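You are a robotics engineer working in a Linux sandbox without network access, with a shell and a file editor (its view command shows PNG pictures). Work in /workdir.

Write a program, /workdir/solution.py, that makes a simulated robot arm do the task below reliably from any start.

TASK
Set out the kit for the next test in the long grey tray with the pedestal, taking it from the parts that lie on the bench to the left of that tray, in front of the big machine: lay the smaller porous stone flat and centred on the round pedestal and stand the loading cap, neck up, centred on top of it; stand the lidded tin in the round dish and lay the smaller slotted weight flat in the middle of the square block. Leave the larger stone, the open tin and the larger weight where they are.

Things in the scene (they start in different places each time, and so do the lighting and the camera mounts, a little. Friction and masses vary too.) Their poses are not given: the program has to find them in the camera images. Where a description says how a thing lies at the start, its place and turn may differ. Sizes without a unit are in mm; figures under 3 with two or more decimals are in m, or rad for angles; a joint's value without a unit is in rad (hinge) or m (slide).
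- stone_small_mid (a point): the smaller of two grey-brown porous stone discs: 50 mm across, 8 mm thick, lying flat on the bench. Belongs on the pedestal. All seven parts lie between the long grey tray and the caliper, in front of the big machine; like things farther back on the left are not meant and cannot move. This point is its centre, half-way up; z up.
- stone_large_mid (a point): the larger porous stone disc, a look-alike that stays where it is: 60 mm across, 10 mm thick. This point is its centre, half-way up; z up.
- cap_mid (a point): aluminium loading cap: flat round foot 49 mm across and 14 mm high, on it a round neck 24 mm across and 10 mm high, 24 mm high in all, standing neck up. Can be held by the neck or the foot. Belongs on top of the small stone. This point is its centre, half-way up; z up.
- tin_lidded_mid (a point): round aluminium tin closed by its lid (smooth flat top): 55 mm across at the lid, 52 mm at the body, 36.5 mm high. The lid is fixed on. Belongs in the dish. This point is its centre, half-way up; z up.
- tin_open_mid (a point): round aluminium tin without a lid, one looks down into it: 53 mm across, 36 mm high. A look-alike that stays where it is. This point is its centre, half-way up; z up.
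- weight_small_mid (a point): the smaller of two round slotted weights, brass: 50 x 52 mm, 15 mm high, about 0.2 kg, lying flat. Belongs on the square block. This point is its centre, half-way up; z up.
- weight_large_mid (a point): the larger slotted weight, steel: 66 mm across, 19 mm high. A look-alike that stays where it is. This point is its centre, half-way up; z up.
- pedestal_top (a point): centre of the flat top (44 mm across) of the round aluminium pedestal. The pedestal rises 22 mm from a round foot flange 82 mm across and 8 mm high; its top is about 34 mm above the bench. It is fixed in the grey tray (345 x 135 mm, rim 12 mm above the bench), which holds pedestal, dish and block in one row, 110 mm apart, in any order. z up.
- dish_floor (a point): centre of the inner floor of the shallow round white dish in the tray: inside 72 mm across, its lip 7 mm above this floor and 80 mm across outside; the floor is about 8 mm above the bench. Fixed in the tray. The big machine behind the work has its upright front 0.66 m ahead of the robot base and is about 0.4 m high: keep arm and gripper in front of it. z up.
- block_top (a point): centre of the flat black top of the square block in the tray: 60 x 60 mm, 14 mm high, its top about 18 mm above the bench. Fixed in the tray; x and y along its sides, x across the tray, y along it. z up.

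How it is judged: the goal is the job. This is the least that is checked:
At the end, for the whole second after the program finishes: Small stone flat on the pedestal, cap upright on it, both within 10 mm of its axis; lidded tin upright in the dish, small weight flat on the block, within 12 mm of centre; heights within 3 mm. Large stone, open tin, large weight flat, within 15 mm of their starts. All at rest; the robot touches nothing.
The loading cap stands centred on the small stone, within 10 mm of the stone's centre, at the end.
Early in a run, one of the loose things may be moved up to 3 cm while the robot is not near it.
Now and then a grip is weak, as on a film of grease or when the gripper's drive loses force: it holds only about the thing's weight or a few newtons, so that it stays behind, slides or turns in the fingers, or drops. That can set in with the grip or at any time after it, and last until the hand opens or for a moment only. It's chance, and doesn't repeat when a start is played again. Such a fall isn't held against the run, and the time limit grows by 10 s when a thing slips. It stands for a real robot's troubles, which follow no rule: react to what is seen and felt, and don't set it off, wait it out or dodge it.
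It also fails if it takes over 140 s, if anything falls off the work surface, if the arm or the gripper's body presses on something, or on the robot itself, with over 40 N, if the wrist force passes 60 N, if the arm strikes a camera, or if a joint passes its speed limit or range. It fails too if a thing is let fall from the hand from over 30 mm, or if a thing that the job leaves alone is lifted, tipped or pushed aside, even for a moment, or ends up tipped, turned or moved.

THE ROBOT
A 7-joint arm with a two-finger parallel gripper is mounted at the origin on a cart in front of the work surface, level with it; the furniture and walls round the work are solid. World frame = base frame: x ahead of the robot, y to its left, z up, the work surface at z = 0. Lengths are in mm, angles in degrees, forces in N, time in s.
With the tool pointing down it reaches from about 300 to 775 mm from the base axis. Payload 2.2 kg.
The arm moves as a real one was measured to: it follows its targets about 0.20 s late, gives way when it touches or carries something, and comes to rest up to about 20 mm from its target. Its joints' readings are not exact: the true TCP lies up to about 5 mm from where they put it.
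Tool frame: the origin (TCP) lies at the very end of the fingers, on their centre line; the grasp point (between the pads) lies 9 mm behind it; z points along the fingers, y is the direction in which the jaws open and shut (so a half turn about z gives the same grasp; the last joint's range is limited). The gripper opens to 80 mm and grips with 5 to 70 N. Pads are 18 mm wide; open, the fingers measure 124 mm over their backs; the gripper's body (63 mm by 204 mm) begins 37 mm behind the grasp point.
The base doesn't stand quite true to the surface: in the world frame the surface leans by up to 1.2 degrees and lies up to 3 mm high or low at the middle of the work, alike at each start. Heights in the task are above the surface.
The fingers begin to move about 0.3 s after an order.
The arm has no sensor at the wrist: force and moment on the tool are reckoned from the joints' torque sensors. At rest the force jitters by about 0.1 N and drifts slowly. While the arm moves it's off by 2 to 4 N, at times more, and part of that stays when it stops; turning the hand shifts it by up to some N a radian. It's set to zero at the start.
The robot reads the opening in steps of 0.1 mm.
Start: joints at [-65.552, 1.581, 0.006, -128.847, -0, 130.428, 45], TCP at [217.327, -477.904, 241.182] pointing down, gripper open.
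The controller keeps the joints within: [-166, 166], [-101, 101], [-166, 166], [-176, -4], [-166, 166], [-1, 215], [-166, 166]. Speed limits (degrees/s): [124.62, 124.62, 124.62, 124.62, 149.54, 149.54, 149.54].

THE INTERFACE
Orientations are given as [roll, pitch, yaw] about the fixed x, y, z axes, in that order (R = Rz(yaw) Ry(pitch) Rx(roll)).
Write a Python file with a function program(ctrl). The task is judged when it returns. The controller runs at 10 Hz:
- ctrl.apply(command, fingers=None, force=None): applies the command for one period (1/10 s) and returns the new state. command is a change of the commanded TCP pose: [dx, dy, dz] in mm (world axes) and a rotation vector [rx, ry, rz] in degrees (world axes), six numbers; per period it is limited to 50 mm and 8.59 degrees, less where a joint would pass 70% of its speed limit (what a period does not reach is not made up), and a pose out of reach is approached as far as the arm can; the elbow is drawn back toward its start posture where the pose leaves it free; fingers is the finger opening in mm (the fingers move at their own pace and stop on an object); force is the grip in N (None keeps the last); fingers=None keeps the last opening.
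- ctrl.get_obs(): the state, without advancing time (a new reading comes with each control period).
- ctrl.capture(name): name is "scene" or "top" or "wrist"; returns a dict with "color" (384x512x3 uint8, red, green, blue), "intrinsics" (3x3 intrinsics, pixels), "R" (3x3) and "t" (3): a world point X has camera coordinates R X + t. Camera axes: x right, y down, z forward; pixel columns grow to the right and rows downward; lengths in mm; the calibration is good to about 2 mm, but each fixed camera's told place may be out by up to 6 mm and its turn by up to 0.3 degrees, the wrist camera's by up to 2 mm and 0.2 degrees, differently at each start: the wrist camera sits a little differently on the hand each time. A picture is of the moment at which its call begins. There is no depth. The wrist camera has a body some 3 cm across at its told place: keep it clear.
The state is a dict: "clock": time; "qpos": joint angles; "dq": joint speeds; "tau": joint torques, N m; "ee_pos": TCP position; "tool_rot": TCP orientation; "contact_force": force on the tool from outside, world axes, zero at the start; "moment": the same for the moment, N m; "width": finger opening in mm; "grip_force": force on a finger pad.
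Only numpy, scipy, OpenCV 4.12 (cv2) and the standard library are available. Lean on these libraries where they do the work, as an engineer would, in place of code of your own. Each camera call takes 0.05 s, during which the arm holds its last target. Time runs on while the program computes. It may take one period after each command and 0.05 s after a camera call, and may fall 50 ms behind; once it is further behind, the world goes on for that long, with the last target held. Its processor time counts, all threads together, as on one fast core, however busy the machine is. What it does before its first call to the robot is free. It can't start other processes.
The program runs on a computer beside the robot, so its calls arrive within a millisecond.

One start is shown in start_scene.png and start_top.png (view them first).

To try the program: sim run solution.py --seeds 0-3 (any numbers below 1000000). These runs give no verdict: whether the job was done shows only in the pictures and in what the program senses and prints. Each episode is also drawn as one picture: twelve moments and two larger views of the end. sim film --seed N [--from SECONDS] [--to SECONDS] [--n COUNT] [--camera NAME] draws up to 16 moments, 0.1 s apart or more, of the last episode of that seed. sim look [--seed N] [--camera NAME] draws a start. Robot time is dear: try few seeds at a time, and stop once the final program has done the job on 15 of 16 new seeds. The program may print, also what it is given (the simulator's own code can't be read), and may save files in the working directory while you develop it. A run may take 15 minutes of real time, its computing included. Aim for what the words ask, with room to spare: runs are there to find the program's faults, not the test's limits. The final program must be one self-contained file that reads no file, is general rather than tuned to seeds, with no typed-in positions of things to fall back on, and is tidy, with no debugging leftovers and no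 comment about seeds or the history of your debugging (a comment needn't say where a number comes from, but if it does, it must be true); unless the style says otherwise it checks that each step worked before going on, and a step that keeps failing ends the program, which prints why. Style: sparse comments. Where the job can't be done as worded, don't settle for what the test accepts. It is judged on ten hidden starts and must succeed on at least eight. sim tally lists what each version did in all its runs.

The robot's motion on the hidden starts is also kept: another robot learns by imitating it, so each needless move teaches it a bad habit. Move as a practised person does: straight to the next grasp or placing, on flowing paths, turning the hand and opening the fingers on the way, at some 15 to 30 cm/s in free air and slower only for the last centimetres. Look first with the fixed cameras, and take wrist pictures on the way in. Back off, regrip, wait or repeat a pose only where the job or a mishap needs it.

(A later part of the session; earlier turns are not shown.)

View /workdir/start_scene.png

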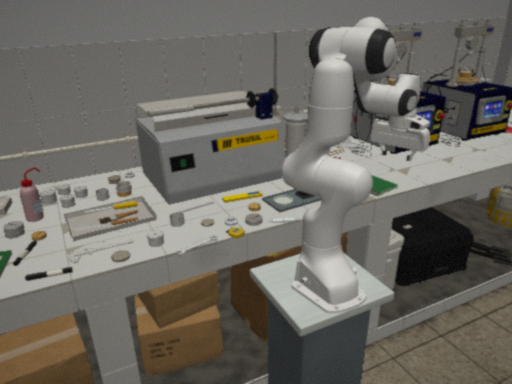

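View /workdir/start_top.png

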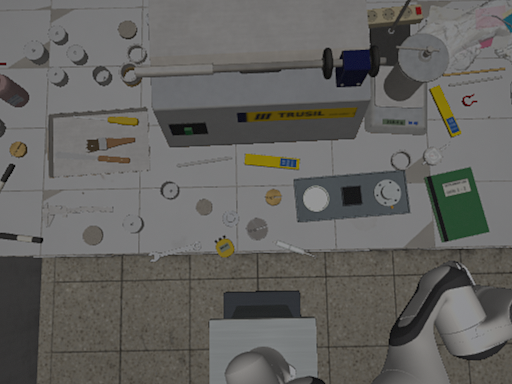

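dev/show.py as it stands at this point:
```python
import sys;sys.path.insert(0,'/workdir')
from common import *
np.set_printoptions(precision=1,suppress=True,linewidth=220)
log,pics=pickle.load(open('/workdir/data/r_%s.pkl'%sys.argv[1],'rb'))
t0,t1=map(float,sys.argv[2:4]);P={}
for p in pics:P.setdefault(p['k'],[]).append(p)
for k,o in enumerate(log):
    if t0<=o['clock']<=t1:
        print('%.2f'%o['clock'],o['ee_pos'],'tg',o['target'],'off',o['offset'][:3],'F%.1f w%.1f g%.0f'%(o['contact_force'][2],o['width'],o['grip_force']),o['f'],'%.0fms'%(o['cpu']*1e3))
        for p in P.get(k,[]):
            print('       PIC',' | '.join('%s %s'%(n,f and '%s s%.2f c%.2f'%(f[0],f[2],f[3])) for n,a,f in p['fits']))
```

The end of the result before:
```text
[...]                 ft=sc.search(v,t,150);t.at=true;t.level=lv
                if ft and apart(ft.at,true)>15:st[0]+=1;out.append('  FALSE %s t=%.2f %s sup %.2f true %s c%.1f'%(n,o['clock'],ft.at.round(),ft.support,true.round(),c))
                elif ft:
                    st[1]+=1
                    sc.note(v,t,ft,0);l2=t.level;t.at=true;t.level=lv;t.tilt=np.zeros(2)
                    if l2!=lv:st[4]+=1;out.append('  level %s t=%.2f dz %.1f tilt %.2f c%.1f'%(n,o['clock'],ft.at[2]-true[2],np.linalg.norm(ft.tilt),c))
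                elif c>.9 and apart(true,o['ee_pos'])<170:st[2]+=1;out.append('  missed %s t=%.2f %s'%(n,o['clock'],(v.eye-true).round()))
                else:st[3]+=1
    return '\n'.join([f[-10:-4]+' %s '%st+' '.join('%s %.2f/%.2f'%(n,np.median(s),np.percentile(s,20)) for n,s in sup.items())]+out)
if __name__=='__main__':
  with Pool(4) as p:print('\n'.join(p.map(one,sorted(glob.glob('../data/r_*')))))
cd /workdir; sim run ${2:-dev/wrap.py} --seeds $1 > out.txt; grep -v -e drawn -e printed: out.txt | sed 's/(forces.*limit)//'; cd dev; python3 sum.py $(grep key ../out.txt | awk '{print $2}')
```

```bash
cd /workdir; cat out.txt; cd dev; export OMP_NUM_THREADS=1; python3 show.py 494459 26.5 36 | cut -c1-260 | grep -v '^ *PIC *$' | awk 'NR<40 || /PIC/'; 
```

View /workdir/pics/film_56_9.png

View /workdir/pics/film_56_11.png

```text
seed 9: ran (33.79 s, 0.84 s of it while the program computed)
  peaks (forces smoothed over 0.04 s; joint_speed as a share of its limit): {'wrist_N': 8.44, 'joint_speed': 0.38}
  printed:
    7.6 s, weight: it slipped from the fingers, 784.4 mm from the centre of its seat
    15.4 s, weight: it slipped from the fingers, 18.5 mm from the centre of its seat
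    20.1 s, weight: in place, 1.7 mm from the centre of its seat
    Stopped: the tin is nowhere in sight, or no longer lies the right way up.
    key 494459
seed 10: ran (61.88 s, 0.78 s of it while the program computed)
  peaks (forces smoothed over 0.04 s; joint_speed as a share of its limit): {'wrist_N': 11.21, 'joint_speed': 0.43}
  printed:
    7.8 s, weight: it does not sit right, 19.2 mm from the centre of its seat
    13.2 s, weight: in place, 0.5 mm from the centre of its seat
    20.3 s, tin: it slipped from the fingers, 395.1 mm from the centre of its seat
    26.6 s, tin: in place, 1.3 mm from the centre of its seat
    36.3 s, stone: it slipped from the fingers, 55.6 mm from the centre of its seat
    43.8 s, stone: in place, 4.0 mm from the centre of its seat
    52.9 s, cap: it slipped from the fingers, 148.6 mm from the centre of its seat
    59.4 s, cap: in place, 3.7 mm from the centre of its seat
    The kit is set out.
    key 487104
seed 11: ran (61.95 s, 1.7 s of it while the program computed)
  peaks (forces smoothed over 0.04 s; joint_speed as a share of its limit): {'wrist_N': 10.75, 'joint_speed': 0.47}
  printed:
    12.3 s, weight: it slipped from the fingers, 300.4 mm from the centre of its seat
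    15.4 s, weight: the grip gave way, 300.3 mm from the centre of its seat
    16.8 s, weight: the grip gave way, 300.4 mm from the centre of its seat
    21.0 s, weight: in place, 0.3 mm from the centre of its seat
    27.7 s, tin: it slipped from the fingers, 141.6 mm from the centre of its seat
    33.4 s, tin: in place, 1.8 mm from the centre of its seat
    41.6 s, stone: it slipped from the fingers, 117.6 mm from the centre of its seat
    48.6 s, stone: in place, 3.6 mm from the centre of its seat
    Stopped: the cap is nowhere in sight, or no longer lies the right way up.
    key 504397
seed 9 drawn, picture: /workdir/pics/film_56_9.png
seed 10 drawn, picture: /workdir/pics/film_56_10.png
seed 11 drawn, picture: /workdir/pics/film_56_11.png
3 run
26.52 [521.8  25.9  71. ] tg [520.3 -29.4  69.7 155. ] off [-1.7 -4.9  7.1] F-1.9 w51.1 g22 None 0ms
26.62 [520.4  -2.1  70.6] tg [519.1 -58.3  69.7 155. ] off [-1.5 -4.6  6.7] F-1.5 w51.1 g22 None 0ms
26.73 [519.3 -30.   70.4] tg [518.  -87.2  69.7 155. ] off [-1.2 -4.7  6.4] F-1.6 w51.1 g22 None 1ms
       PIC tin [519.6 -29.8  49.2] s0.90 c0.52 | pedestal [ 500.9 -167.4   28.9] s0.88 c0.80 | open tin [520.5  59.3  -3.8] s0.80 c1.00
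26.88 [515.3 -71.2  70.6] tg [ 516.6 -115.7   69.7  155. ] off [-0.8 -5.1  6.2] F-1.8 w51.1 g22 None 22ms
26.98 [513.1 -93.3  71.4] tg [ 515.4 -143.3   69.6  155. ] off [ 0.2 -4.5  5.9] F-1.1 w51.1 g22 None 1ms
27.07 [ 513.1 -115.8   73.9] tg [ 514.3 -169.4   69.2  155. ] off [ 1.7 -4.8  5.3] F-1.1 w51.1 g22 None 0ms
       PIC tin [ 513.3 -115.4   52.6] s0.86 c0.52 | dish [ 514.8 -276.8    1.4] s1.00 c0.49
27.23 [ 514.3 -153.3   76.2] tg [ 513.9 -193.7   68.4  155. ] off [ 2.8 -6.1  3.9] F0.2 w51.1 g22 57.135 12ms
27.32 [ 513.6 -174.7   74.6] tg [ 513.4 -215.4   66.8  155. ] off [ 3.1 -6.   1.6] F-0.1 w51.1 g22 None 0ms
27.43 [ 512.7 -194.9   71.3] tg [ 512.9 -234.2   64.2  155. ] off [ 3.4 -6.  -0.4] F-1.6 w51.1 g22 0 0ms
       PIC tin [ 512.9 -194.4   50. ] s0.90 c0.52 | dish [ 513.4 -275.8    1.1] s1.00 c0.53
27.57 [ 512.8 -223.1   66. ] tg [ 512.7 -250.    60.2  155. ] off [ 3.8 -6.1 -1.6] F-0.8 w56.7 g0 None 13ms
27.68 [ 513.5 -237.6   63. ] tg [ 512.5 -262.2   54.8  155. ] off [ 4.  -5.5 -1.9] F-0.4 w54.9 g0 None 0ms
27.77 [ 513.9 -250.6   59.5] tg [ 512.3 -270.1   48.   155. ] off [ 3.8 -5.1 -2.2] F-1.3 w46.3 g0 None 0ms
       PIC tin None | dish [ 512.3 -275.     1.1] s1.00 c0.45 | pedestal [ 497.1 -165.1   28.7] s0.87 c1.00
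27.93 [ 511.8 -266.3   51.5] tg [ 512.2 -274.    41.   155. ] off [ 3.4 -4.7 -2.6] F-0.6 w31.5 g0 None 26ms
28.02 [ 510.2 -272.3   45.5] tg [ 512.1 -276.7   36.1  155. ] off [ 3.6 -3.6 -2.6] F-1.5 w21.5 g0 76 1ms
28.12 [ 509.8 -275.3   39.9] tg [ 512.  -278.6   35.3  155. ] off [ 4.2 -2.6 -2.3] F-1.0 w11.4 g0 None 1ms
28.23 [ 510.6 -276.9   36.2] tg [ 512.  -279.8   38.   155. ] off [ 5.  -2.  -1.6] F-0.7 w2.4 g0 None 0ms
28.32 [ 512.  -278.4   35.7] tg [ 512.  -280.6   45.2  155. ] off [ 5.5 -1.9 -0.5] F-0.5 w8.6 g0 None 0ms
28.43 [ 513.7 -280.6   37.5] tg [ 512.  -280.9   56.   155. ] off [ 5.5 -1.9  0.7] F-0.2 w18.1 g0 None 0ms
28.52 [ 515.1 -282.9   41.9] tg [ 512.1 -280.1   68.4  155. ] off [ 5.  -1.6  2.5] F-2.6 w28.0 g0 None 1ms
28.62 [ 515.7 -283.6   51.3] tg [ 512.3 -277.3   80.3  155. ] off [ 4.  -0.8  5. ] F-3.2 w38.0 g0 None 1ms
28.73 [ 517.3 -282.7   66.1] tg [ 512.6 -272.    91.2  155. ] off [2.8 0.4 7.3] F-2.7 w48.1 g0 None 1ms
28.82 [ 518.7 -279.6   82.6] tg [ 513.1 -265.4  100.9  155. ] off [1.1 1.8 8.2] F-1.5 w58.1 g0 None 0ms
28.93 [ 517.9 -274.3   95.8] tg [ 513.5 -259.2  108.8  155. ] off [-1.   3.4  7.2] F-2.5 w68.0 g0 None 1ms
29.02 [ 515.1 -267.4  103.9] tg [ 513.8 -254.6  114.5  155. ] off [-2.7  4.7  5.3] F-1.3 w74.9 g0 None 1ms
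29.12 [ 513.  -260.5  108.7] tg [ 514.  -252.   117.8  155. ] off [-3.4  5.4  3.8] F-1.6 w75.8 g0 None 0ms
29.23 [ 512.8 -255.   112.4] tg [ 514.1 -250.7  119.4  155. ] off [-3.2  5.4  3.1] F-0.7 w76.0 g0 None 1ms
29.32 [ 514.  -251.9  115.7] tg [ 514.1 -250.2  120.1  155. ] off [-2.9  5.   3.1] F-1.7 w76.0 g0 None 0ms
       PIC tin [ 493.6 -260.8   16. ] s0.44 c1.00 | tin [ 491.8 -259.8   25.2] s0.48 c1.00 | tin None | tin [ 493.5 -260.7   16.4] s0.44 c1.00 | tin None | tin [ 480.8 -174.9   13.3] s0.12 c1.00 | tin [ 488.6 -180.4   16.7] s0.39 c1.00 | tin [ 479.8 -182.7   3
29.66 [ 514.6 -250.9  118.6] tg [ 516.1 -251.   121.6  155. ] off [-3.   4.4  3.3] F-1.0 w76.0 g0 None 210ms
29.76 [ 514.6 -250.9  118.7] tg [ 519.7 -253.1  124.1  155. ] off [-3.   4.6  3.9] F-0.9 w76.0 g0 None 0ms
29.86 [ 514.6 -250.8  119.4] tg [ 526.2 -257.   128.1  155. ] off [-2.6  4.7  4.8] F-1.9 w76.0 g0 None 1ms
29.96 [ 517.2 -251.4  123.1] tg [ 534.9 -262.3  133.3  155. ] off [-1.4  4.2  6.1] F-2.2 w76.0 g0 None 0ms
30.06 [ 523.3 -254.   131.2] tg [ 544.  -268.   138.8  155. ] off [0.4 3.1 7. ] F-2.1 w76.0 g0 None 0ms
30.16 [ 532.6 -258.1  141.7] tg [ 551.9 -272.9  143.4  155. ] off [2.2 1.6 6.5] F-1.4 w76.0 g0 None 1ms
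30.26 [ 542.4 -263.   149.1] tg [ 557.4 -276.4  146.7  155. ] off [ 3.4 -0.1  4. ] F-0.7 w76.0 g0 None 1ms
       PIC tin None | tin None | tin None | tin None | tin None | tin None | tin None | tin None | tin None | tin None | tin None | tin [ 544.  -182.    -7.7] s0.10 c1.00 | tin [ 533.6 -178.8    3.2] s0.34 c1.00 | tin [ 536.4 -182.4   11. ] s0.38 c1.00 | tin N
       PIC tin None | tin [ 481.9 -169.6   12.4] s0.17 c1.00 | tin None | tin None | tin None | tin [ 492.8 -261.7   46.1] s0.50 c1.00 | tin None | tin [ 482.5 -172.8   31.8] s0.12 c1.00 | tin [ 495.6 -178.5   37.7] s0.18 c1.00 | tin [ 480.7 -174.     0.3] s0.
```

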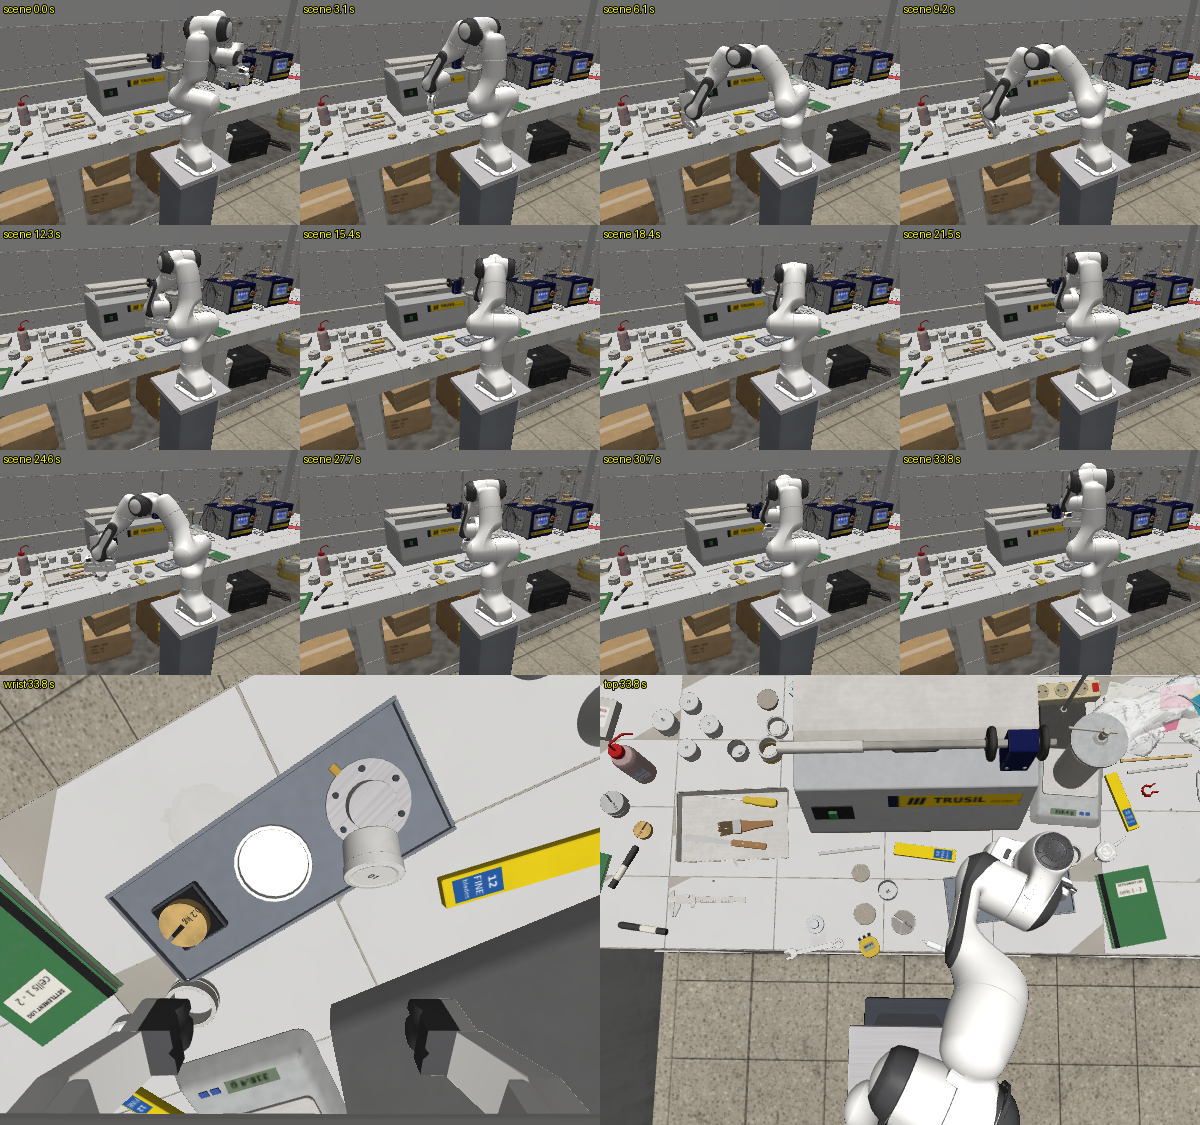

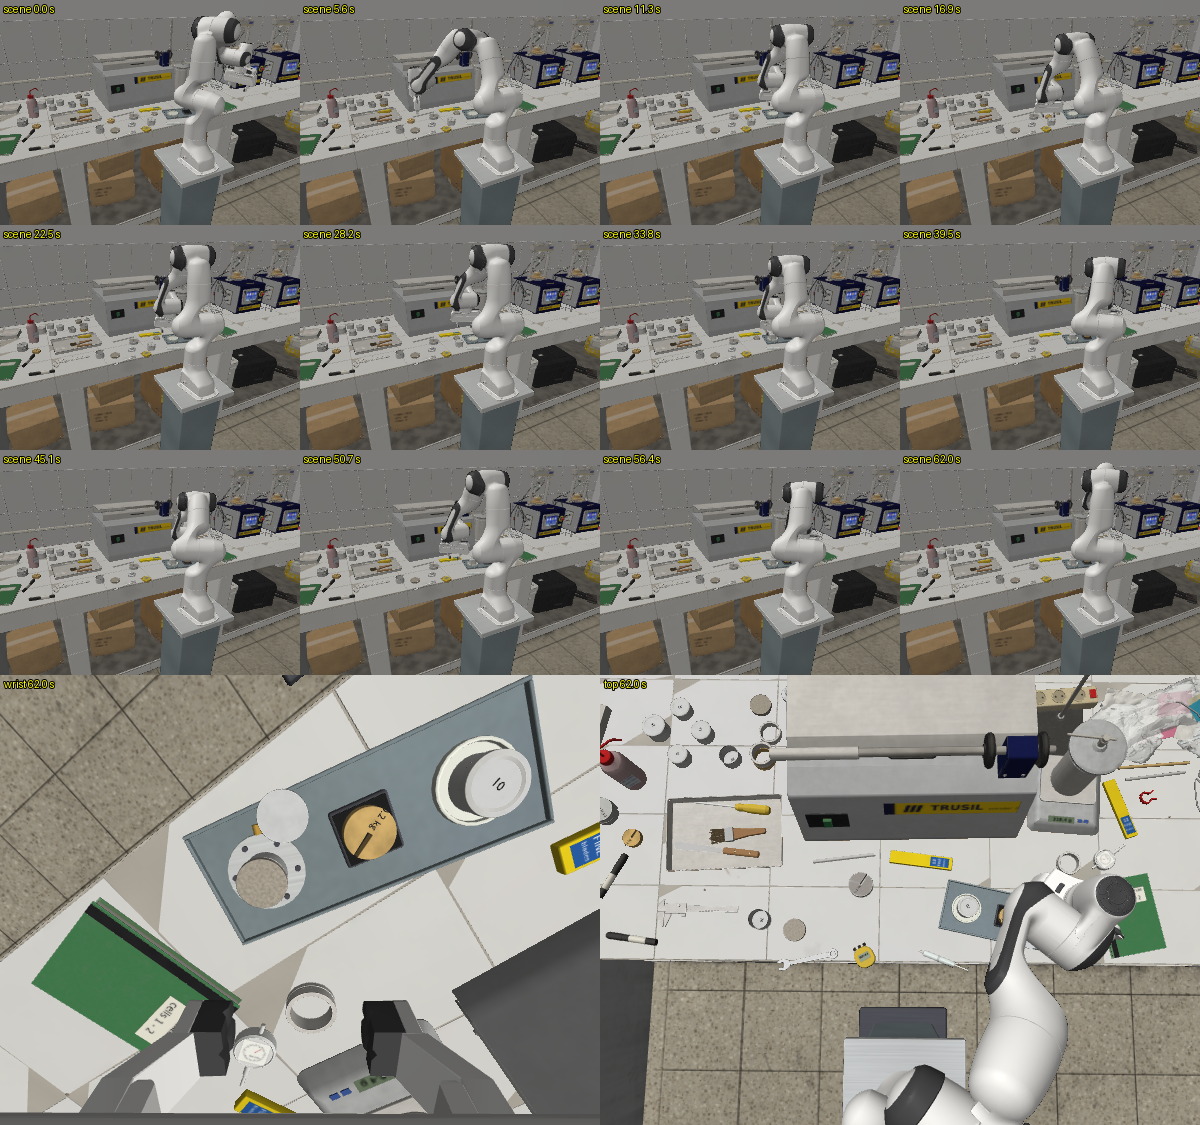

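```bash
cd /workdir/dev; export OMP_NUM_THREADS=1; python3 show.py 504397 2.5 9.2 | cut -c1-240 | grep -v '^ *PIC *$'; python3 sum.py 504397 487104
```

```bash
cd /workdir/dev; export OMP_NUM_THREADS=1; python3 show.py 504397 44 49 | cut -c1-240 | grep -v '^ *PIC *$'; python3 show.py 487104 53 60 | cut -c1-240 | grep -v '^ *PIC *$'
```

```text
2.57 [407.9 -40.9 153.6] tg [431.2   9.8 141.8 -44.2] off [ 8.7 11.1 -2. ] F1.2 w72.0 g0 72 0ms
       PIC large weight [556.4 128.4  -3.9] s0.80 c0.68 | tin [427.5  48.8  -4.3] s0.79 c0.89
2.72 [427.   -6.9 148.7] tg [442.7  36.  136.9 -43. ] off [ 9.4 12.  -2.9] F0.3 w72.0 g0 72 19ms
2.82 [437.  14. 144.] tg [454.3  62.1 131.9 -41.8] off [ 8.5 12.4 -4.1] F1.8 w72.0 g0 72 0ms
2.92 [446.2  37.2 138.3] tg [465.8  88.2 126.9 -40.6] off [ 7.6 13.2 -5.3] F0.5 w72.0 g0 72 1ms
3.02 [456.3  63.5 132.7] tg [477.4 114.4 121.9 -39.4] off [ 7.1 14.3 -6. ] F1.4 w72.0 g0 72 1ms
3.12 [468.   92.6 127.9] tg [488.9 140.5 116.9 -38.2] off [ 6.8 14.7 -6.5] F0.3 w72.0 g0 72 0ms
3.22 [480.1 120.9 123.2] tg [500.4 166.5 111.5 -37.1] off [ 6.4 14.  -6.9] F0.8 w72.0 g0 72 0ms
       PIC weight [562.9 293.   -1.6] s0.94 c1.00 | cap [462.8 175.5  -2.7] s0.60 c1.00
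3.37 [495.5 156.1 114.2] tg [507.8 184.6 107.9 -35.8] off [ 5.8 12.4 -7.5] F0.8 w72.0 g0 None 27ms
       PIC weight [563.3 292.3  -1.1] s0.98 c1.00 | cap [462.8 174.   -2.4] s0.74 c1.00
3.52 [505.5 177.3 105.3] tg [512.8 196.8 105.6 -34.2] off [ 4.7  9.9 -7.2] F1.2 w72.0 g0 None 21ms
3.62 [510.2 186.6 101.8] tg [516.  205.5 104.1 -31.4] off [ 3.9  8.4 -5.5] F0.1 w72.0 g0 None 0ms
3.72 [513.8 196.5 101.1] tg [517.9 211.9 102.9 -27.3] off [ 3.2  8.1 -3.5] F-0.3 w72.0 g0 None 0ms
       PIC weight [563.  290.6   0.4] s0.98 c1.00 | large stone [430.8 300.3  -2. ] s0.96 c1.00 | large weight [558.6 124.2   0.2] s0.91 c1.00
3.87 [515.7 212.1 102.5] tg [518.9 216.6 102.8 -21.9] off [ 2.7  8.  -2. ] F0.9 w72.0 g0 None 25ms
3.97 [515.7 218.  103. ] tg [519.3 220.7 102.6 -15.4] off [ 2.8  6.4 -1.5] F2.2 w72.0 g0 None 0ms
4.07 [516.5 219.6 102.7] tg [519.4 224.3 102.2  -8.3] off [ 3.5  4.6 -1.4] F0.8 w72.0 g0 None 0ms
       PIC weight [562.6 288.8   0.7] s0.98 c1.00
4.22 [518.5 220.1 100.9] tg [519.3 227.1 101.9  -0.8] off [ 4.3  3.8 -1.4] F1.8 w72.0 g0 72 13ms
4.32 [519.8 220.9  99.9] tg [519.1 229.8 101.5   6.7] off [ 4.6  4.5 -1. ] F0.4 w72.0 g0 72 0ms
4.42 [520.  223.9  99.5] tg [519.  232.5 101.1  14.2] off [ 4.4  5.8 -0.3] F0.6 w72.0 g0 72 0ms
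       PIC weight [562.4 287.9   0.9] s0.95 c1.00 | cap [462.8 169.3  -1.6] s1.00 c0.83
4.57 [518.7 231.  100.1] tg [518.9 234.8 100.7  21.7] off [4.2 7.1 0.5] F0.6 w72.0 g0 72 20ms
4.67 [518.1 234.  100.6] tg [518.9 237.1 100.4  29.2] off [4.4 7.1 0.9] F0.5 w72.0 g0 72 0ms
4.77 [518.3 235.6 100.7] tg [519.1 239.5 100.1  36.7] off [4.7 6.8 1. ] F0.5 w72.0 g0 72 0ms
       PIC weight [563.4 286.1   2.3] s0.97 c1.00 | large stone [431.6 294.3  -0.5] s0.90 c0.75 | large weight [559.8 119.6  -0.5] s0.77 c1.00
4.92 [519.  237.5  99.8] tg [519.6 241.5 100.1  44.2] off [5.  6.7 1. ] F0.8 w72.0 g0 72 24ms
5.02 [519.3 239.4  99.2] tg [520.1 243.7 100.   51.7] off [5.  6.8 1.2] F0.6 w72.0 g0 72 0ms
5.12 [519.4 242.2  99.1] tg [520.9 246.   99.8  59.3] off [5.1 7.1 1.5] F0.2 w72.0 g0 72 0ms
       PIC weight [564.  285.7   1.9] s0.96 c1.00
5.27 [520.  246.2  99.9] tg [521.9 248.   99.4  66.8] off [5.2 7.  1.8] F1.1 w72.0 g0 72 9ms
5.37 [520.9 247.4 100. ] tg [523.1 250.2  98.9  74.3] off [5.4 6.4 1.8] F1.2 w72.0 g0 72 0ms
5.47 [522.  248.5  99.7] tg [524.4 252.5  98.5  81.8] off [5.5 6.1 1.6] F-0.6 w72.0 g0 72 0ms
       PIC weight [565.2 285.2   2.6] s0.97 c1.00 | cap [466.  166.3  -1.4] s0.86 c1.00
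5.62 [523.8 250.7  98.5] tg [526.2 254.5  97.9  89.3] off [5.5 6.1 1.5] F2.1 w72.0 g0 72 18ms
5.72 [525.  252.4  97.7] tg [528.  256.7  97.2  96.8] off [5.5 6.2 1.5] F1.1 w72.0 g0 72 0ms
5.82 [526.3 254.7  97.3] tg [530.  259.   96.3 104.3] off [5.6 6.4 1.7] F-0.0 w72.0 g0 72 0ms
       PIC weight [566.7 284.7   1.8] s0.95 c1.00 | large stone [434.9 292.5  -1.9] s0.94 c1.00 | large weight [563.5 117.6  -0.4] s0.80 c0.69
5.97 [528.9 257.9  96.9] tg [532.5 261.   95.1 111.8] off [5.7 6.5 1.8] F1.4 w72.0 g0 72 26ms
6.07 [530.9 259.2  96.3] tg [534.9 263.2  93.7 119.3] off [5.6 6.4 1.8] F0.8 w72.0 g0 72 0ms
6.17 [533.  260.7  95.1] tg [537.5 265.6  92.1 126.7] off [5.6 6.4 1.6] F1.3 w72.0 g0 72 0ms
       PIC weight [568.1 284.6   1.5] s0.96 c1.00
6.32 [536.2 263.5  92.8] tg [540.5 267.7  90.2 134.2] off [5.6 6.7 1.5] F0.8 w72.0 g0 72 11ms
6.42 [538.4 265.1  91.2] tg [543.4 269.8  88.  141.4] off [5.6 6.9 1.6] F1.7 w72.0 g0 72 1ms
6.52 [541.  266.9  89.6] tg [546.1 272.   85.5 148.3] off [5.5 7.2 1.6] F1.6 w72.0 g0 72 0ms
       PIC weight [569.2 285.2   1.5] s0.98 c1.00 | cap [469.4 166.9  -1.7] s0.80 c1.00
6.67 [545.1 269.4  86.9] tg [549.  273.8  82.9 154.5] off [5.5 7.6 1.6] F0.6 w72.0 g0 72 22ms
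6.77 [547.4 270.9  84.9] tg [551.5 275.5  80.1 159.8] off [5.3 8.  1.6] F0.1 w72.0 g0 72 1ms
6.87 [549.3 273.6  82.7] tg [553.8 277.1  76.9 164.1] off [5.1 8.5 1.6] F0.3 w72.0 g0 72 0ms
       PIC weight [569.5 286.    1.6] s0.96 c1.00
7.02 [551.5 278.5  79.3] tg [556.7 278.9  72.1 167.1] off [5.  8.6 1.4] F1.8 w72.0 g0 72 10ms
7.12 [553.5 279.9  76.6] tg [559.9 281.   64.2 168.9] off [5.3 7.8 1.1] F1.1 w72.0 g0 72 1ms
7.22 [556.4 279.8  72.2] tg [563.  283.2  52.9 169.7] off [5.8 7.1 0.4] F1.5 w72.0 g0 72 0ms
       PIC weight [569.7 285.9   1.4] s0.96 c1.00
7.37 [560.7 280.4  60.7] tg [565.6 284.8  39.8 170. ] off [ 6.1  7.  -0.8] F1.1 w72.0 g0 72 13ms
7.47 [563.1 283.1  51.1] tg [567.  285.6  27.8 170. ] off [ 6.2  7.4 -1.7] F2.4 w72.0 g0 72 0ms
7.57 [565.3 286.   39.3] tg [567.5 285.9  18.5 170. ] off [ 6.2  7.5 -2.5] F1.7 w72.0 g0 72 0ms
7.67 [566.4 287.3  26.8] tg [567.7 286.   12.5 170. ] off [ 6.1  7.  -2.7] F0.7 w72.0 g0 72 0ms
7.77 [566.8 286.8  16.3] tg [567.7 286.    9.3 170. ] off [ 6.1  6.3 -1.8] F0.4 w72.0 g0 72 0ms
7.87 [567.3 285.8  10.2] tg [567.7 286.    8.  170. ] off [ 6.2  5.9 -0.2] F-1.0 w72.0 g0 72 0ms
7.97 [568.2 285.4   8.8] tg [567.7 286.    7.6 170. ] off [6.3 5.9 1.5] F0.7 w72.0 g0 72 0ms
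8.07 [569.3 286.3   8.9] tg [567.7 286.    7.6 170. ] off [6.1 6.1 2.4] F1.1 w72.0 g0 0 0ms
8.17 [569.4 287.1   8.1] tg [567.7 286.    7.6 170. ] off [5.6 6.  2.5] F1.3 w72.0 g0 0 0ms
8.27 [569.2 287.1   6.8] tg [567.7 286.    7.6 170. ] off [5.1 5.7 2.4] F1.5 w72.0 g0 0 0ms
8.37 [569.2 287.1   5.8] tg [567.7 286.    7.6 170. ] off [4.6 5.3 2.6] F2.6 w65.8 g1 0 0ms
8.47 [569.6 287.7   5.8] tg [567.7 286.    7.6 170. ] off [4.1 5.  3.1] F1.4 w56.3 g0 0 0ms
8.57 [569.9 287.4   5.7] tg [567.7 286.    7.6 170. ] off [3.5 4.4 3.6] F0.9 w48.5 g22 0 0ms
8.67 [570.2 287.1   5.7] tg [567.7 286.    7.6 170. ] off [2.8 4.  4.1] F0.2 w48.5 g22 0 0ms
       PIC weight [569.2 287.5   2.7] s0.93 c0.73
8.82 [570.3 287.1   5.8] tg [567.7 285.9  10.  170. ] off [2.  3.6 4.7] F-0.5 w48.5 g22 None 16ms
8.92 [570.1 287.    5.9] tg [567.6 285.2  14.4 170. ] off [1.1 3.2 5.4] F-1.5 w48.5 g22 None 0ms
9.02 [569.6 286.5   7.3] tg [567.1 282.8  21.8 170. ] off [0.3 2.9 6.5] F-1.8 w48.5 g22 None 0ms
9.12 [569.6 285.6  11.9] tg [566.  276.8  31.  169.9] off [-0.3  2.4  8.3] F-2.1 w48.5 g22 None 0ms
504397 bias 3.5 plane [-4.2 11.9 14.5] maxcpu 265 machine gap 21
   8.7 grasp weight w48.5 yaw 170 [1.5 0.1 3.7] err [ 2.5  1.1 -1.8] F3   | 10.6 off [1.5 0.1 3.7] err [ 9.6 54.3  2.2] F1 yaw 158
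   14.8 grasp weight w48.3 yaw 155 [-0.5  0.1  7.6] err [-0.2 -0.1  1.3] F4   | 15.0 off [-0.5  0.1  7.6] err [ 0.1 -0.1 -1.3] F4 yaw 155
   16.2 grasp weight w48.2 yaw 155 [0.1 0.  5.9] err [ 0.1 -0.  -0.5] F4   | 16.4 off [0.1 0.  5.9] err [ 0.1  0.  -3. ] F2 yaw 155
   17.6 grasp weight w48.2 yaw 155 [0.3 0.1 6. ] err [ 0.2  0.1 -0.3] F2   | 20.6 off [0.3 0.2 6.1] err [-0.4 -0.7  7.8] F6 yaw 150
   24.6 grasp tin w52.1 yaw 155 [-0.1  0.1 19.3] err [ 1.2 -0.  -0.7] F2   | 26.1 off [-0.8  0.4 19.3] err [-10.   34.7   9.7] F2 yaw 155
   30.3 grasp tin w51.6 yaw 130 [-1.3  0.1 20.8] err [-0.7  0.   0.8] F2   | 32.9 off [-1.3  0.2 20.7] err [ 0.1 -1.1  8.9] F8 yaw 130
   36.7 grasp stone w49.0 yaw 155 [1.6 0.1 4. ] err [ 0.9 -3.5  0.7] F10   | 38.8 off [1.4 0.2 3.6] err [13.1 26.3  6.2] F2 yaw 145
   45.8 grasp stone w49.0 yaw 155 [ 0.6 -0.   5.7] err [-0.5  0.2  0.8] F1   | 48.2 off [ 0.6 -0.   5.7] err [-1.7 -0.2 10.5] F6 yaw 145
   53.1 grasp cap w23.3 yaw 145 [ 1.6  0.1 16.5] err [ 2.6 -0.3 -1. ] F3   | 56.0 off [ 1.2  0.1 16.5] err [-0.6 19.   7.9] F1 yaw 145
   pauses [(8.0, 7), (14.1, 7), (15.1, 3), (15.5, 7), (16.5, 11), (20.7, 3), (23.0, 1), (23.9, 7), (29.6, 7), (33.0, 4), (36.1, 6), (45.1, 7), (48.3, 3), (51.4, 2), (52.3, 8)]
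   moved weight 14, stone 31, large stone 9, large weight 14, cap 15, tin 12, open tin 0
   support block 0.91/0.89, pedestal 0.93/0.72, dish 0.94/0.87, stone 0.85/0.42, large weight 0.80/0.75, tin 0.79/0.44, weight 0.95/0.90, cap 0.71/0.04, large stone 0.94/0.91
487104 bias 3.7 plane [-4.   7.3 15.2] maxcpu 261 machine gap 12
   4.5 grasp weight w48.3 yaw -65 [-0.2 -0.9  5.2] err [ 0.5 -0.5  0.2] F5   | 6.9 off [-0.1 -1.6  4.5] err [-1.5  1.7  8. ] F25 yaw -35
   10.5 grasp weight w48.2 yaw -35 [-0.1 -0.9  7. ] err [-1.  -0.4  0.6] F1   | 12.8 off [-0.4 -1.5  6.7] err [-1.8  0.3  9.8] F9 yaw -40
   16.8 grasp tin w52.4 yaw -35 [-1.8 -1.  21.3] err [ 1.5 -0.4  1.3] F3   | 18.6 off [-1.8 -1.  21.3] err [ 3.  55.1  1.5] F2 yaw -35
   22.8 grasp tin w51.7 yaw -35 [-0.1 -1.  20.9] err [-0.4 -0.1  0.9] F1   | 26.1 off [-0.4 -1.9 20.9] err [ 0.2 -0.7  7.5] F4 yaw -35
   31.7 grasp stone w48.9 yaw -35 [-0.4 -0.9  5.7] err [1.3 1.3 0.9] F12   | 35.0 off [-0.3 -1.4  5.2] err [-1.7  0.9 10. ] F1 yaw -35
   41.1 grasp stone w49.0 yaw -100 [2.  0.  5.6] err [0.3 1.2 0.5] F2   | 43.4 off [2.  0.  5.6] err [-0.3 -0.4  8.4] F6 yaw -100
   48.4 grasp cap w23.1 yaw -50 [-0.7 -1.  18.4] err [0.2 0.  0.7] F5   | 51.5 off [-0.8 -1.3 18.4] err [-2.5 29.8  4.7] F1 yaw -50
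   56.7 grasp cap w21.3 yaw -25 [ 6.2 -0.  17.7] err [-0.6 -0.   0.9] F2   | 58.9 off [ 6.2 -0.  17.7] err [1.7 0.6 9.3] F4 yaw -25
   pauses [(3.8, 7), (7.0, 8), (9.8, 7), (12.0, 2), (12.9, 3), (16.1, 7), (22.1, 7), (26.2, 4), (31.1, 6), (37.8, 1), (40.4, 8), (43.5, 3), (47.6, 8), (52.8, 1), (53.8, 3), (56.0, 7), (59.0, 4)]
   moved weight 3, stone 3, large stone 4, large weight 4, cap 2, tin 5, open tin 3
   support block 0.90/0.64, pedestal 1.00/0.93, large weight 0.97/0.89, weight 0.96/0.94, tin 1.00/1.00, dish 1.00/1.00, stone 0.93/0.31, open tin 0.98/0.98, large stone 0.98/0.98, cap 0.80/0.24
```

```text
44.06 [ 516.  -294.7  109. ] tg [ 538.4 -312.    84.4  153.5] off [ 5.5 -1.6 -3.1] F1.9 w72.0 g0 None 0ms
       PIC stone [ 557.1 -323.    -4.1] s0.94 c1.00
44.21 [ 532.5 -306.4   90. ] tg [ 546.7 -317.2   68.7  154.4] off [ 5.5 -2.5 -5.4] F1.7 w72.0 g0 72 11ms
44.31 [ 540.  -312.5   76. ] tg [ 552.  -320.5   51.8  154.8] off [ 4.7 -2.6 -5.5] F2.4 w72.0 g0 72 0ms
44.41 [ 545.7 -316.9   62. ] tg [ 554.6 -322.2   36.   155. ] off [ 4.1 -2.4 -4.7] F0.9 w72.0 g0 72 1ms
       PIC stone [ 555.4 -322.    -3.7] s0.96 c1.00 | pedestal [ 454.  -383.9   24.1] s0.96 c0.90
44.56 [ 551.2 -320.    41.7] tg [ 555.8 -322.7   22.9  155. ] off [ 3.9 -2.1 -3.6] F1.6 w72.0 g0 72 19ms
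44.66 [ 553.7 -321.1   30.5] tg [ 556.2 -322.8   13.1  155. ] off [ 4.  -2.2 -2. ] F0.9 w72.0 g0 72 0ms
44.76 [ 555.2 -321.9   20.6] tg [ 556.3 -322.8    6.7  155. ] off [ 4.1 -2.4 -0.6] F0.5 w72.0 g0 72 0ms
44.86 [ 555.5 -322.1   12.4] tg [ 556.3 -322.8    3.2  155. ] off [ 4.2 -2.6  0.6] F0.6 w72.0 g0 72 0ms
44.96 [ 555.3 -322.     6.9] tg [ 556.3 -322.8    1.7  155. ] off [ 4.4 -2.8  1.7] F0.1 w72.0 g0 72 0ms
45.06 [ 555.6 -322.2    4.4] tg [ 556.3 -322.8    1.2  155. ] off [ 4.8 -3.1  2.5] F0.1 w72.0 g0 72 0ms
45.16 [ 556.3 -322.6    4.1] tg [ 556.3 -322.8    1.2  155. ] off [ 5.1 -3.4  2.8] F0.0 w72.0 g0 0 0ms
45.26 [ 556.6 -322.8    4.3] tg [ 556.3 -322.8    1.2  155. ] off [ 5.2 -3.5  2.3] F-0.0 w72.0 g0 0 1ms
45.36 [ 556.5 -322.8    4.1] tg [ 556.3 -322.8    1.2  155. ] off [ 5.1 -3.5  1.4] F-0.3 w72.0 g0 0 0ms
45.46 [ 556.1 -322.7    3.3] tg [ 556.3 -322.8    1.2  155. ] off [ 5.1 -3.5  0.4] F-0.8 w65.8 g0 0 0ms
45.56 [ 555.7 -322.5    2.4] tg [ 556.3 -322.8    1.2  155. ] off [ 5.1 -3.6 -0.5] F-0.4 w56.3 g0 0 0ms
45.66 [ 555.6 -322.5    1.9] tg [ 556.3 -322.8    1.2  155. ] off [ 5.4 -3.7 -1. ] F0.1 w49.0 g22 0 0ms
45.76 [ 555.8 -322.6    2. ] tg [ 556.3 -322.8    1.2  155. ] off [ 5.6 -3.8 -1.3] F-0.5 w49.0 g22 0 0ms
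       PIC stone [ 557.9 -325.8   -9.9] s0.42 c0.79 | pedestal [ 453.4 -383.7   24.8] s1.00 c0.31
45.91 [ 556.  -322.8    2. ] tg [ 556.3 -322.8    3.8  155. ] off [ 5.8 -3.8 -1.6] F-0.2 w49.0 g22 None 17ms
       PIC stone [ 557.9 -326.    -9.7] s0.42 c0.79 | pedestal [ 453.4 -383.7   24.8] s1.00 c0.31
46.06 [ 556.2 -322.9    2.1] tg [ 556.  -323.     8.6  155. ] off [ 5.9 -3.8 -1.7] F-1.1 w49.0 g22 None 16ms
46.16 [ 556.6 -323.3    2.5] tg [ 555.  -323.6   17.5  154.9] off [ 5.9 -3.8 -1.2] F-1.2 w49.0 g22 None 0ms
46.26 [ 557.9 -324.5    4.7] tg [ 552.4 -325.2   29.8  154.7] off [ 5.7 -3.7  0.2] F-1.4 w49.0 g22 None 1ms
       PIC stone [ 556.1 -326.7   -3.7] s0.56 c0.81 | pedestal [ 453.6 -383.9   25.3] s1.00 c0.33
46.41 [ 560.7 -328.6   17. ] tg [ 547.  -328.5   43.4  154.1] off [ 4.8 -3.4  2.9] F-1.3 w49.0 g22 None 19ms
46.51 [ 559.8 -331.4   29.3] tg [ 538.2 -333.9   55.2  153.2] off [ 2.2 -2.2  5.3] F0.3 w49.0 g22 None 1ms
46.61 [ 553.8 -334.3   43.2] tg [ 525.8 -341.4   63.6  151.8] off [-1.4 -0.8  6.8] F-0.1 w49.0 g22 None 0ms
       PIC stone [ 555.5 -337.2   32.3] s0.32 c0.80 | pedestal [ 452.7 -383.8   25.4] s0.66 c0.76
46.76 [ 536.1 -340.2   60.1] tg [ 511.  -350.5   68.1  150.2] off [-4.9  0.3  7. ] F0.7 w49.0 g22 None 19ms
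46.86 [ 522.5 -344.7   65.9] tg [ 495.6 -359.9   69.2  148.5] off [-6.5  1.   5.6] F1.3 w49.0 g22 None 0ms
46.96 [ 507.5 -350.7   67.8] tg [ 481.3 -368.6   67.6  147. ] off [-7.1  1.1  4.3] F1.7 w49.0 g22 None 0ms
       PIC stone [ 510.9 -354.5   54.3] s0.40 c0.82 | pedestal [ 451.8 -383.4   25.2] s0.83 c1.00
47.11 [ 487.4 -362.5   66.1] tg [ 469.3 -375.6   63.8  145.9] off [-6.9  0.6  3.5] F1.4 w49.0 g22 None 19ms
47.21 [ 477.7 -369.2   63.7] tg [ 460.8 -380.5   58.   145.3] off [-5.6  0.5  3.8] F0.1 w49.0 g22 None 0ms
47.31 [ 469.2 -374.9   60.2] tg [ 456.  -383.3   51.1  145.1] off [-4.8  0.6  4.3] F1.1 w49.0 g22 None 0ms
       PIC stone [ 479.  -380.9   42. ] s0.23 c0.88 | pedestal [ 452.4 -383.    23.8] s0.97 c0.84
47.46 [ 458.3 -380.1   54.8] tg [ 453.9 -384.1   44.4  145. ] off [-4.3  0.7  4.8] F0.3 w49.0 g22 None 16ms
47.56 [ 454.1 -381.3   52.3] tg [ 453.3 -384.2   39.   145. ] off [-3.4  0.6  4.9] F0.4 w49.0 g22 None 0ms
47.66 [ 452.3 -381.7   49. ] tg [ 453.1 -384.2   35.1  145. ] off [-2.4  0.2  4.1] F0.5 w49.0 g22 None 0ms
       PIC stone [ 458.8 -387.7   32.7] s0.22 c0.84 | pedestal [ 453.1 -382.2   23.7] s1.00 c0.74
47.81 [ 450.5 -381.5   40.9] tg [ 453.2 -383.8   32.1  145. ] off [-1.5 -0.4  2.7] F0.9 w49.0 g22 None 17ms
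47.91 [ 449.4 -381.    35.7] tg [ 453.3 -383.6   29.5  145. ] off [-0.6 -1.3  1.9] F-0.1 w49.0 g22 None 1ms
48.01 [ 449.1 -381.2   32.7] tg [ 453.3 -383.5   26.9  145. ] off [ 0.6 -2.4  1.7] F4.2 w49.0 g22 None 0ms
48.11 [ 450.5 -382.7   33.3] tg [ 453.3 -383.4   24.5  145. ] off [ 1.8 -3.3  1.5] F2.1 w49.0 g22 None 0ms
48.21 [ 451.6 -383.6   32.6] tg [ 453.3 -383.4   22.1  145. ] off [ 2.6 -3.7  0.1] F3.5 w49.0 g22 None 0ms
48.31 [ 452.8 -384.6   31.1] tg [ 453.3 -383.4   32.6  145. ] off [ 3.1 -3.7  2.2] F6.2 w49.0 g22 72 0ms
48.41 [ 453.9 -385.5   31.9] tg [ 453.3 -383.4   32.6  145. ] off [ 3.1 -3.7  2.2] F2.8 w49.0 g22 72 0ms
48.51 [ 454.3 -385.9   32.2] tg [ 453.3 -383.4   32.6  145. ] off [ 3.1 -3.7  2.2] F0.9 w49.0 g22 72 0ms
48.61 [ 454.4 -385.9   32.3] tg [ 453.3 -383.4   32.6  145. ] off [ 3.1 -3.7  2.2] F1.2 w55.2 g0 72 0ms
       PIC stone [ 454.8 -385.7   23.8] s0.95 c0.95 | pedestal [ 453.3 -382.    23.9] s0.98 c0.55
48.76 [ 454.4 -386.    32.3] tg [ 453.3 -383.2   35.1  145. ] off [ 2.8 -2.9  2.3] F1.3 w69.2 g0 None 22ms
48.86 [ 454.4 -385.9   32.3] tg [ 453.4 -382.3   39.7  145. ] off [ 2.4 -2.   2.6] F1.5 w71.6 g0 None 0ms
48.96 [ 454.5 -385.9   32.9] tg [ 453.4 -379.6   47.6  145. ] off [ 2.1 -1.1  3.3] F0.8 w71.9 g0 None 0ms
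53.23 [ 507.9 -176.   119.2] tg [ 510.7 -176.1  120.1  -50. ] off [-2.6  4.4  4.6] F0.2 w46.0 g0 None 261ms
53.33 [ 508.  -175.6  119.2] tg [ 514.3 -175.   120.1  -50. ] off [-2.3  4.3  4.9] F-0.0 w46.0 g0 None 0ms
53.43 [ 508.6 -174.6  119.4] tg [ 519.6 -173.4  120.   -50. ] off [-1.7  4.2  5.2] F0.3 w46.0 g0 None 0ms
53.53 [ 511.4 -173.3  121. ] tg [ 525.  -171.7  120.   -50. ] off [-0.4  3.9  5.5] F-0.3 w46.0 g0 None 0ms
53.63 [ 516.1 -171.9  124. ] tg [ 529.  -170.6  120.   -50. ] off [1.1 3.5 5.2] F-0.6 w46.0 g0 None 0ms
53.73 [ 521.6 -170.7  125.9] tg [ 531.  -169.9  120.   -50. ] off [2.5 3.1 3.8] F-0.3 w46.0 g0 None 0ms
53.83 [ 526.  -169.9  124.9] tg [ 531.9 -169.7  120.   -50. ] off [3.3 2.7 1.9] F-1.2 w46.0 g0 None 0ms
53.93 [ 528.4 -169.6  121.8] tg [ 531.9 -169.6  120.   -50. ] off [3.8 2.3 0.3] F-0.2 w46.0 g0 None 0ms
54.03 [ 529.7 -169.5  118.9] tg [ 531.9 -169.6  120.   -50. ] off [ 4.1  2.  -0.3] F0.1 w46.0 g0 None 0ms
54.13 [ 530.9 -169.6  118.1] tg [ 531.9 -169.6  120.   -50. ] off [4.5 1.9 0. ] F-0.2 w46.0 g0 None 0ms
       PIC weight [ 533.7 -170.4   10.9] s0.98 c1.00 | block [ 532.7 -168.9   11.6] s0.90 c0.73
54.28 [ 532.6 -169.4  119.4] tg [ 530.9 -168.5  119.7  -49.4] off [4.8 1.8 0.7] F-0.1 w46.0 g0 None 19ms
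       PIC cap [ 497.6 -130.8    8.7] s0.98 c1.00
54.43 [ 533.  -168.8  119.5] tg [ 529.  -166.6  119.1  -48.2] off [4.6 1.8 0.8] F-0.3 w46.0 g0 None 12ms
54.53 [ 533.2 -168.   119.5] tg [ 525.6 -163.   118.   -45.9] off [4.  1.9 0.9] F-0.3 w46.0 g0 None 0ms
54.63 [ 532.3 -165.8  118.3] tg [ 520.5 -157.7  116.1  -42.3] off [2.8 2.1 0.8] F0.7 w46.0 g0 None 0ms
       PIC cap [ 497.9 -130.8    9.2] s0.98 c1.00
54.78 [ 526.5 -159.2  112.8] tg [ 514.4 -151.3  113.2  -37.9] off [1.2 2.5 0.9] F0.0 w46.0 g0 None 13ms
54.88 [ 522.1 -154.9  109.5] tg [ 508.  -144.7  108.1  -33.4] off [-0.   2.3  2.2] F0.9 w46.0 g0 None 1ms
54.98 [ 516.9 -150.5  107.1] tg [ 502.3 -138.7   99.6  -29.5] off [-1.2  2.1  3.8] F0.2 w46.0 g0 None 0ms
       PIC cap [ 498.1 -130.6    9.9] s0.95 c1.00
55.13 [ 507.7 -143.3  102.2] tg [ 497.8 -134.    87.4  -26.9] off [-2.4  2.2  5. ] F-1.0 w46.0 g0 46 12ms
55.23 [ 502.3 -139.    96.8] tg [ 494.9 -130.8   72.6  -25.5] off [-2.9  2.4  5.2] F1.1 w46.0 g0 46 0ms
55.33 [ 496.8 -134.3   88.6] tg [ 493.4 -129.2   58.   -25.1] off [-2.9  2.5  4.3] F1.2 w46.0 g0 46 1ms
       PIC cap [ 497.8 -129.9    9.1] s1.00 c1.00
55.48 [ 491.9 -129.5   70.7] tg [ 492.8 -128.4   45.6  -25. ] off [-2.3  2.4  2.6] F0.5 w46.0 g0 46 12ms
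55.58 [ 490.3 -128.5   58.4] tg [ 492.7 -128.1   36.5  -25. ] off [-1.2  1.8  1.5] F1.5 w46.0 g0 46 0ms
55.68 [ 488.3 -127.6   46.6] tg [ 492.7 -128.1   30.7  -25. ] off [-0.1  1.5  0.9] F-0.1 w46.0 g0 46 1ms
55.78 [ 487.8 -127.4   37.8] tg [ 492.7 -128.    27.7  -25. ] off [1.5 1.1 1. ] F-0.0 w46.0 g0 46 0ms
55.88 [ 489.2 -127.6   32.7] tg [ 492.7 -128.    26.5  -25. ] off [3.1 0.9 1.4] F1.9 w46.0 g0 46 1ms
55.98 [ 491.  -128.1   30.4] tg [ 492.7 -128.    26.1  -25. ] off [4.3 0.7 1.6] F1.5 w46.0 g0 46 0ms
56.08 [ 491.9 -128.3   29.4] tg [ 492.7 -128.    26.1  -25. ] off [4.8 0.8 1.4] F1.7 w46.0 g0 0 0ms
56.18 [ 491.6 -128.2   28.7] tg [ 492.7 -128.    26.1  -25. ] off [5.  0.9 0.7] F1.9 w46.0 g0 0 0ms
56.28 [ 491.3 -128.2   28.1] tg [ 492.7 -128.    26.1  -25. ] off [ 5.3  1.  -0.1] F1.0 w46.0 g0 0 0ms
56.38 [ 491.3 -128.1   27.7] tg [ 492.7 -128.    26.1  -25. ] off [ 5.7  1.1 -0.8] F0.7 w39.8 g0 0 0ms
56.48 [ 491.6 -128.2   27.4] tg [ 492.7 -128.    26.1  -25. ] off [ 6.2  1.1 -1.4] F0.9 w30.2 g0 0 0ms
56.58 [ 491.9 -128.1   27.1] tg [ 492.7 -128.    26.1  -25. ] off [ 6.5  1.2 -1.9] F0.9 w21.4 g22 0 0ms
56.68 [ 492. -128.   27.] tg [ 492.7 -128.    26.1  -25. ] off [ 6.8  1.2 -2.3] F1.4 w21.3 g22 0 0ms
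       PIC cap [ 496.8 -130.4    9.3] s0.29 c0.65
56.83 [ 492.1 -128.1   27. ] tg [ 492.7 -128.1   28.7  -25. ] off [ 7.   1.2 -2.7] F1.4 w21.3 g22 None 14ms
       PIC cap [ 496.8 -130.4    9.3] s0.29 c0.64
56.98 [ 492.1 -128.1   27.1] tg [ 492.7 -128.5   33.5  -25. ] off [ 7.2  1.2 -2.8] F1.1 w21.3 g22 None 8ms
57.08 [ 492.3 -128.1   27.2] tg [ 492.9 -129.8   42.2  -25. ] off [ 7.4  1.2 -2.3] F0.6 w21.3 g22 None 0ms
57.18 [ 493.5 -128.5   28.5] tg [ 493.5 -133.5   54.   -25. ] off [ 7.5  1.1 -0.8] F-1.8 w21.3 g22 None 0ms
       PIC cap [ 498.2 -130.8   10.8] s0.29 c0.64
57.33 [ 497.2 -129.8   39. ] tg [ 494.6 -140.9   66.7  -25. ] off [7.3 0.7 2.2] F-3.1 w21.3 g22 None 9ms
57.43 [ 498.7 -132.2   50.8] tg [ 496.4 -152.9   77.8  -25. ] off [ 6.1 -0.3  5.3] F-2.6 w21.3 g22 None 0ms
57.53 [ 499.3 -139.6   65.3] tg [ 499.  -169.3   85.8  -25. ] off [ 4.5 -2.2  7.6] F-0.9 w21.3 g22 None 0ms
       PIC cap [ 504.5 -141.7   47.6] s0.25 c0.65 | stone [ 519.4 -278.4   25.9] s0.94 c0.51
57.68 [ 499.2 -161.3   84.6] tg [ 501.8 -189.1   90.4  -25. ] off [ 3.3 -4.4  8.2] F-1.7 w21.3 g22 None 15ms
57.78 [ 499.  -176.8   91.2] tg [ 504.8 -209.4   91.9  -25. ] off [ 2.8 -4.7  6.2] F-1.1 w21.3 g22 None 0ms
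57.88 [ 499.9 -192.2   94.5] tg [ 507.6 -228.5   91.3  -25. ] off [ 3.1 -4.4  4. ] F-0.6 w21.3 g22 None 0ms
       PIC cap [ 505.1 -194.4   76.8] s0.21 c0.65 | stone [ 518.7 -277.9   25.5] s0.96 c1.00 | large weight [457.1   6.2  -4.3] s0.70 c0.79
58.03 [ 504.3 -215.2   95.3] tg [ 509.8 -245.    88.8  -25. ] off [ 3.9 -4.6  1.9] F-0.8 w21.3 g22 None 23ms
58.13 [ 507.4 -228.9   93.1] tg [ 511.5 -258.1   84.6  -25. ] off [ 4.4 -4.7  0.2] F-0.3 w21.3 g22 None 0ms
58.23 [ 510.2 -243.2   89. ] tg [ 512.8 -267.2   78.7  -25. ] off [ 4.5 -5.3 -0.9] F-0.9 w21.3 g22 None 0ms
       PIC cap [ 515.9 -245.9   71.4] s0.07 c0.65 | stone [ 517.6 -277.6   25.9] s0.88 c0.80
58.38 [ 511.8 -262.5   80.2] tg [ 513.2 -272.3   71.9  -25. ] off [ 4.3 -5.6 -1.6] F-0.6 w21.3 g22 None 13ms
58.48 [ 511.9 -269.6   74. ] tg [ 513.2 -274.3   65.6  -25. ] off [ 4.2 -4.4 -1.1] F-0.5 w21.3 g22 None 0ms
58.58 [ 512.  -272.6   68.4] tg [ 513.2 -274.9   60.5  -25. ] off [ 4.4 -3.2 -0.2] F-1.8 w21.3 g22 None 0ms
       PIC cap [ 515.3 -274.    50.7] s0.07 c0.64 | stone [ 517.2 -277.3   25.9] s1.00 c0.56
58.73 [ 512.4 -273.1   62.2] tg [ 512.8 -274.9   56.7  -25. ] off [ 4.7 -2.6  0.9] F0.7 w21.3 g22 None 14ms
58.83 [ 513.7 -273.8   61.3] tg [ 512.6 -274.9   53.8  -25. ] off [ 5.  -2.9  1.6] F0.8 w21.3 g22 None 1ms
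58.93 [ 514.3 -274.3   60.5] tg [ 512.6 -274.9   51.2  -25. ] off [ 4.7 -3.2  1.4] F2.8 w21.3 g22 None 0ms
59.03 [ 514.8 -275.    59.5] tg [ 512.6 -274.9   60.5  -25. ] off [ 4.3 -3.5  1.4] F3.8 w21.3 g22 46 0ms
59.13 [ 514.7 -275.8   59.6] tg [ 512.6 -274.9   60.5  -25. ] off [ 4.3 -3.5  1.4] F2.0 w21.3 g22 46 0ms
59.23 [ 514.4 -276.4   59.6] tg [ 512.6 -274.9   60.5  -25. ] off [ 4.3 -3.5  1.4] F1.1 w21.3 g22 46 0ms
59.33 [ 514.1 -277.1   59.6] tg [ 512.6 -274.9   60.5  -25. ] off [ 4.3 -3.5  1.4] F-0.5 w27.5 g0 46 0ms
59.43 [ 513.7 -277.9   59.6] tg [ 512.6 -274.9   60.5  -25. ] off [ 4.3 -3.5  1.4] F-0.2 w37.1 g0 46 0ms
       PIC cap [ 541.2 -290.5   54.8] s0.66 c0.94 | cap [ 514.6 -276.4   33.9] s1.00 c0.87 | cap [ 514.9 -276.2   34.2] s1.00 c0.86 | cap [ 506.3 -272.4   20.2] s0.37 c0.89 | cap None
59.58 [ 513.4 -278.4   59.6] tg [ 512.6 -274.9   63.1  -25. ] off [ 3.9 -2.6  1.7] F0.0 w45.5 g0 None 41ms
59.68 [ 513.5 -278.2   59.6] tg [ 512.6 -274.9   67.8  -25. ] off [ 3.7 -1.4  2.1] F-0.2 w46.0 g0 None 0ms
59.78 [ 514.1 -277.8   60.5] tg [ 512.6 -274.9   76.2  -25. ] off [ 3.3 -0.3  3.1] F-1.0 w46.0 g0 None 0ms
59.88 [ 514.7 -277.2   64.7] tg [ 512.6 -274.9   87.2  -25. ] off [2.8 0.6 4.9] F-1.9 w46.0 g0 None 0ms
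59.98 [ 514.8 -276.9   74. ] tg [ 512.6 -274.9   98.5  -25. ] off [2.1 1.4 7.1] F-0.4 w46.0 g0 None 0ms
```

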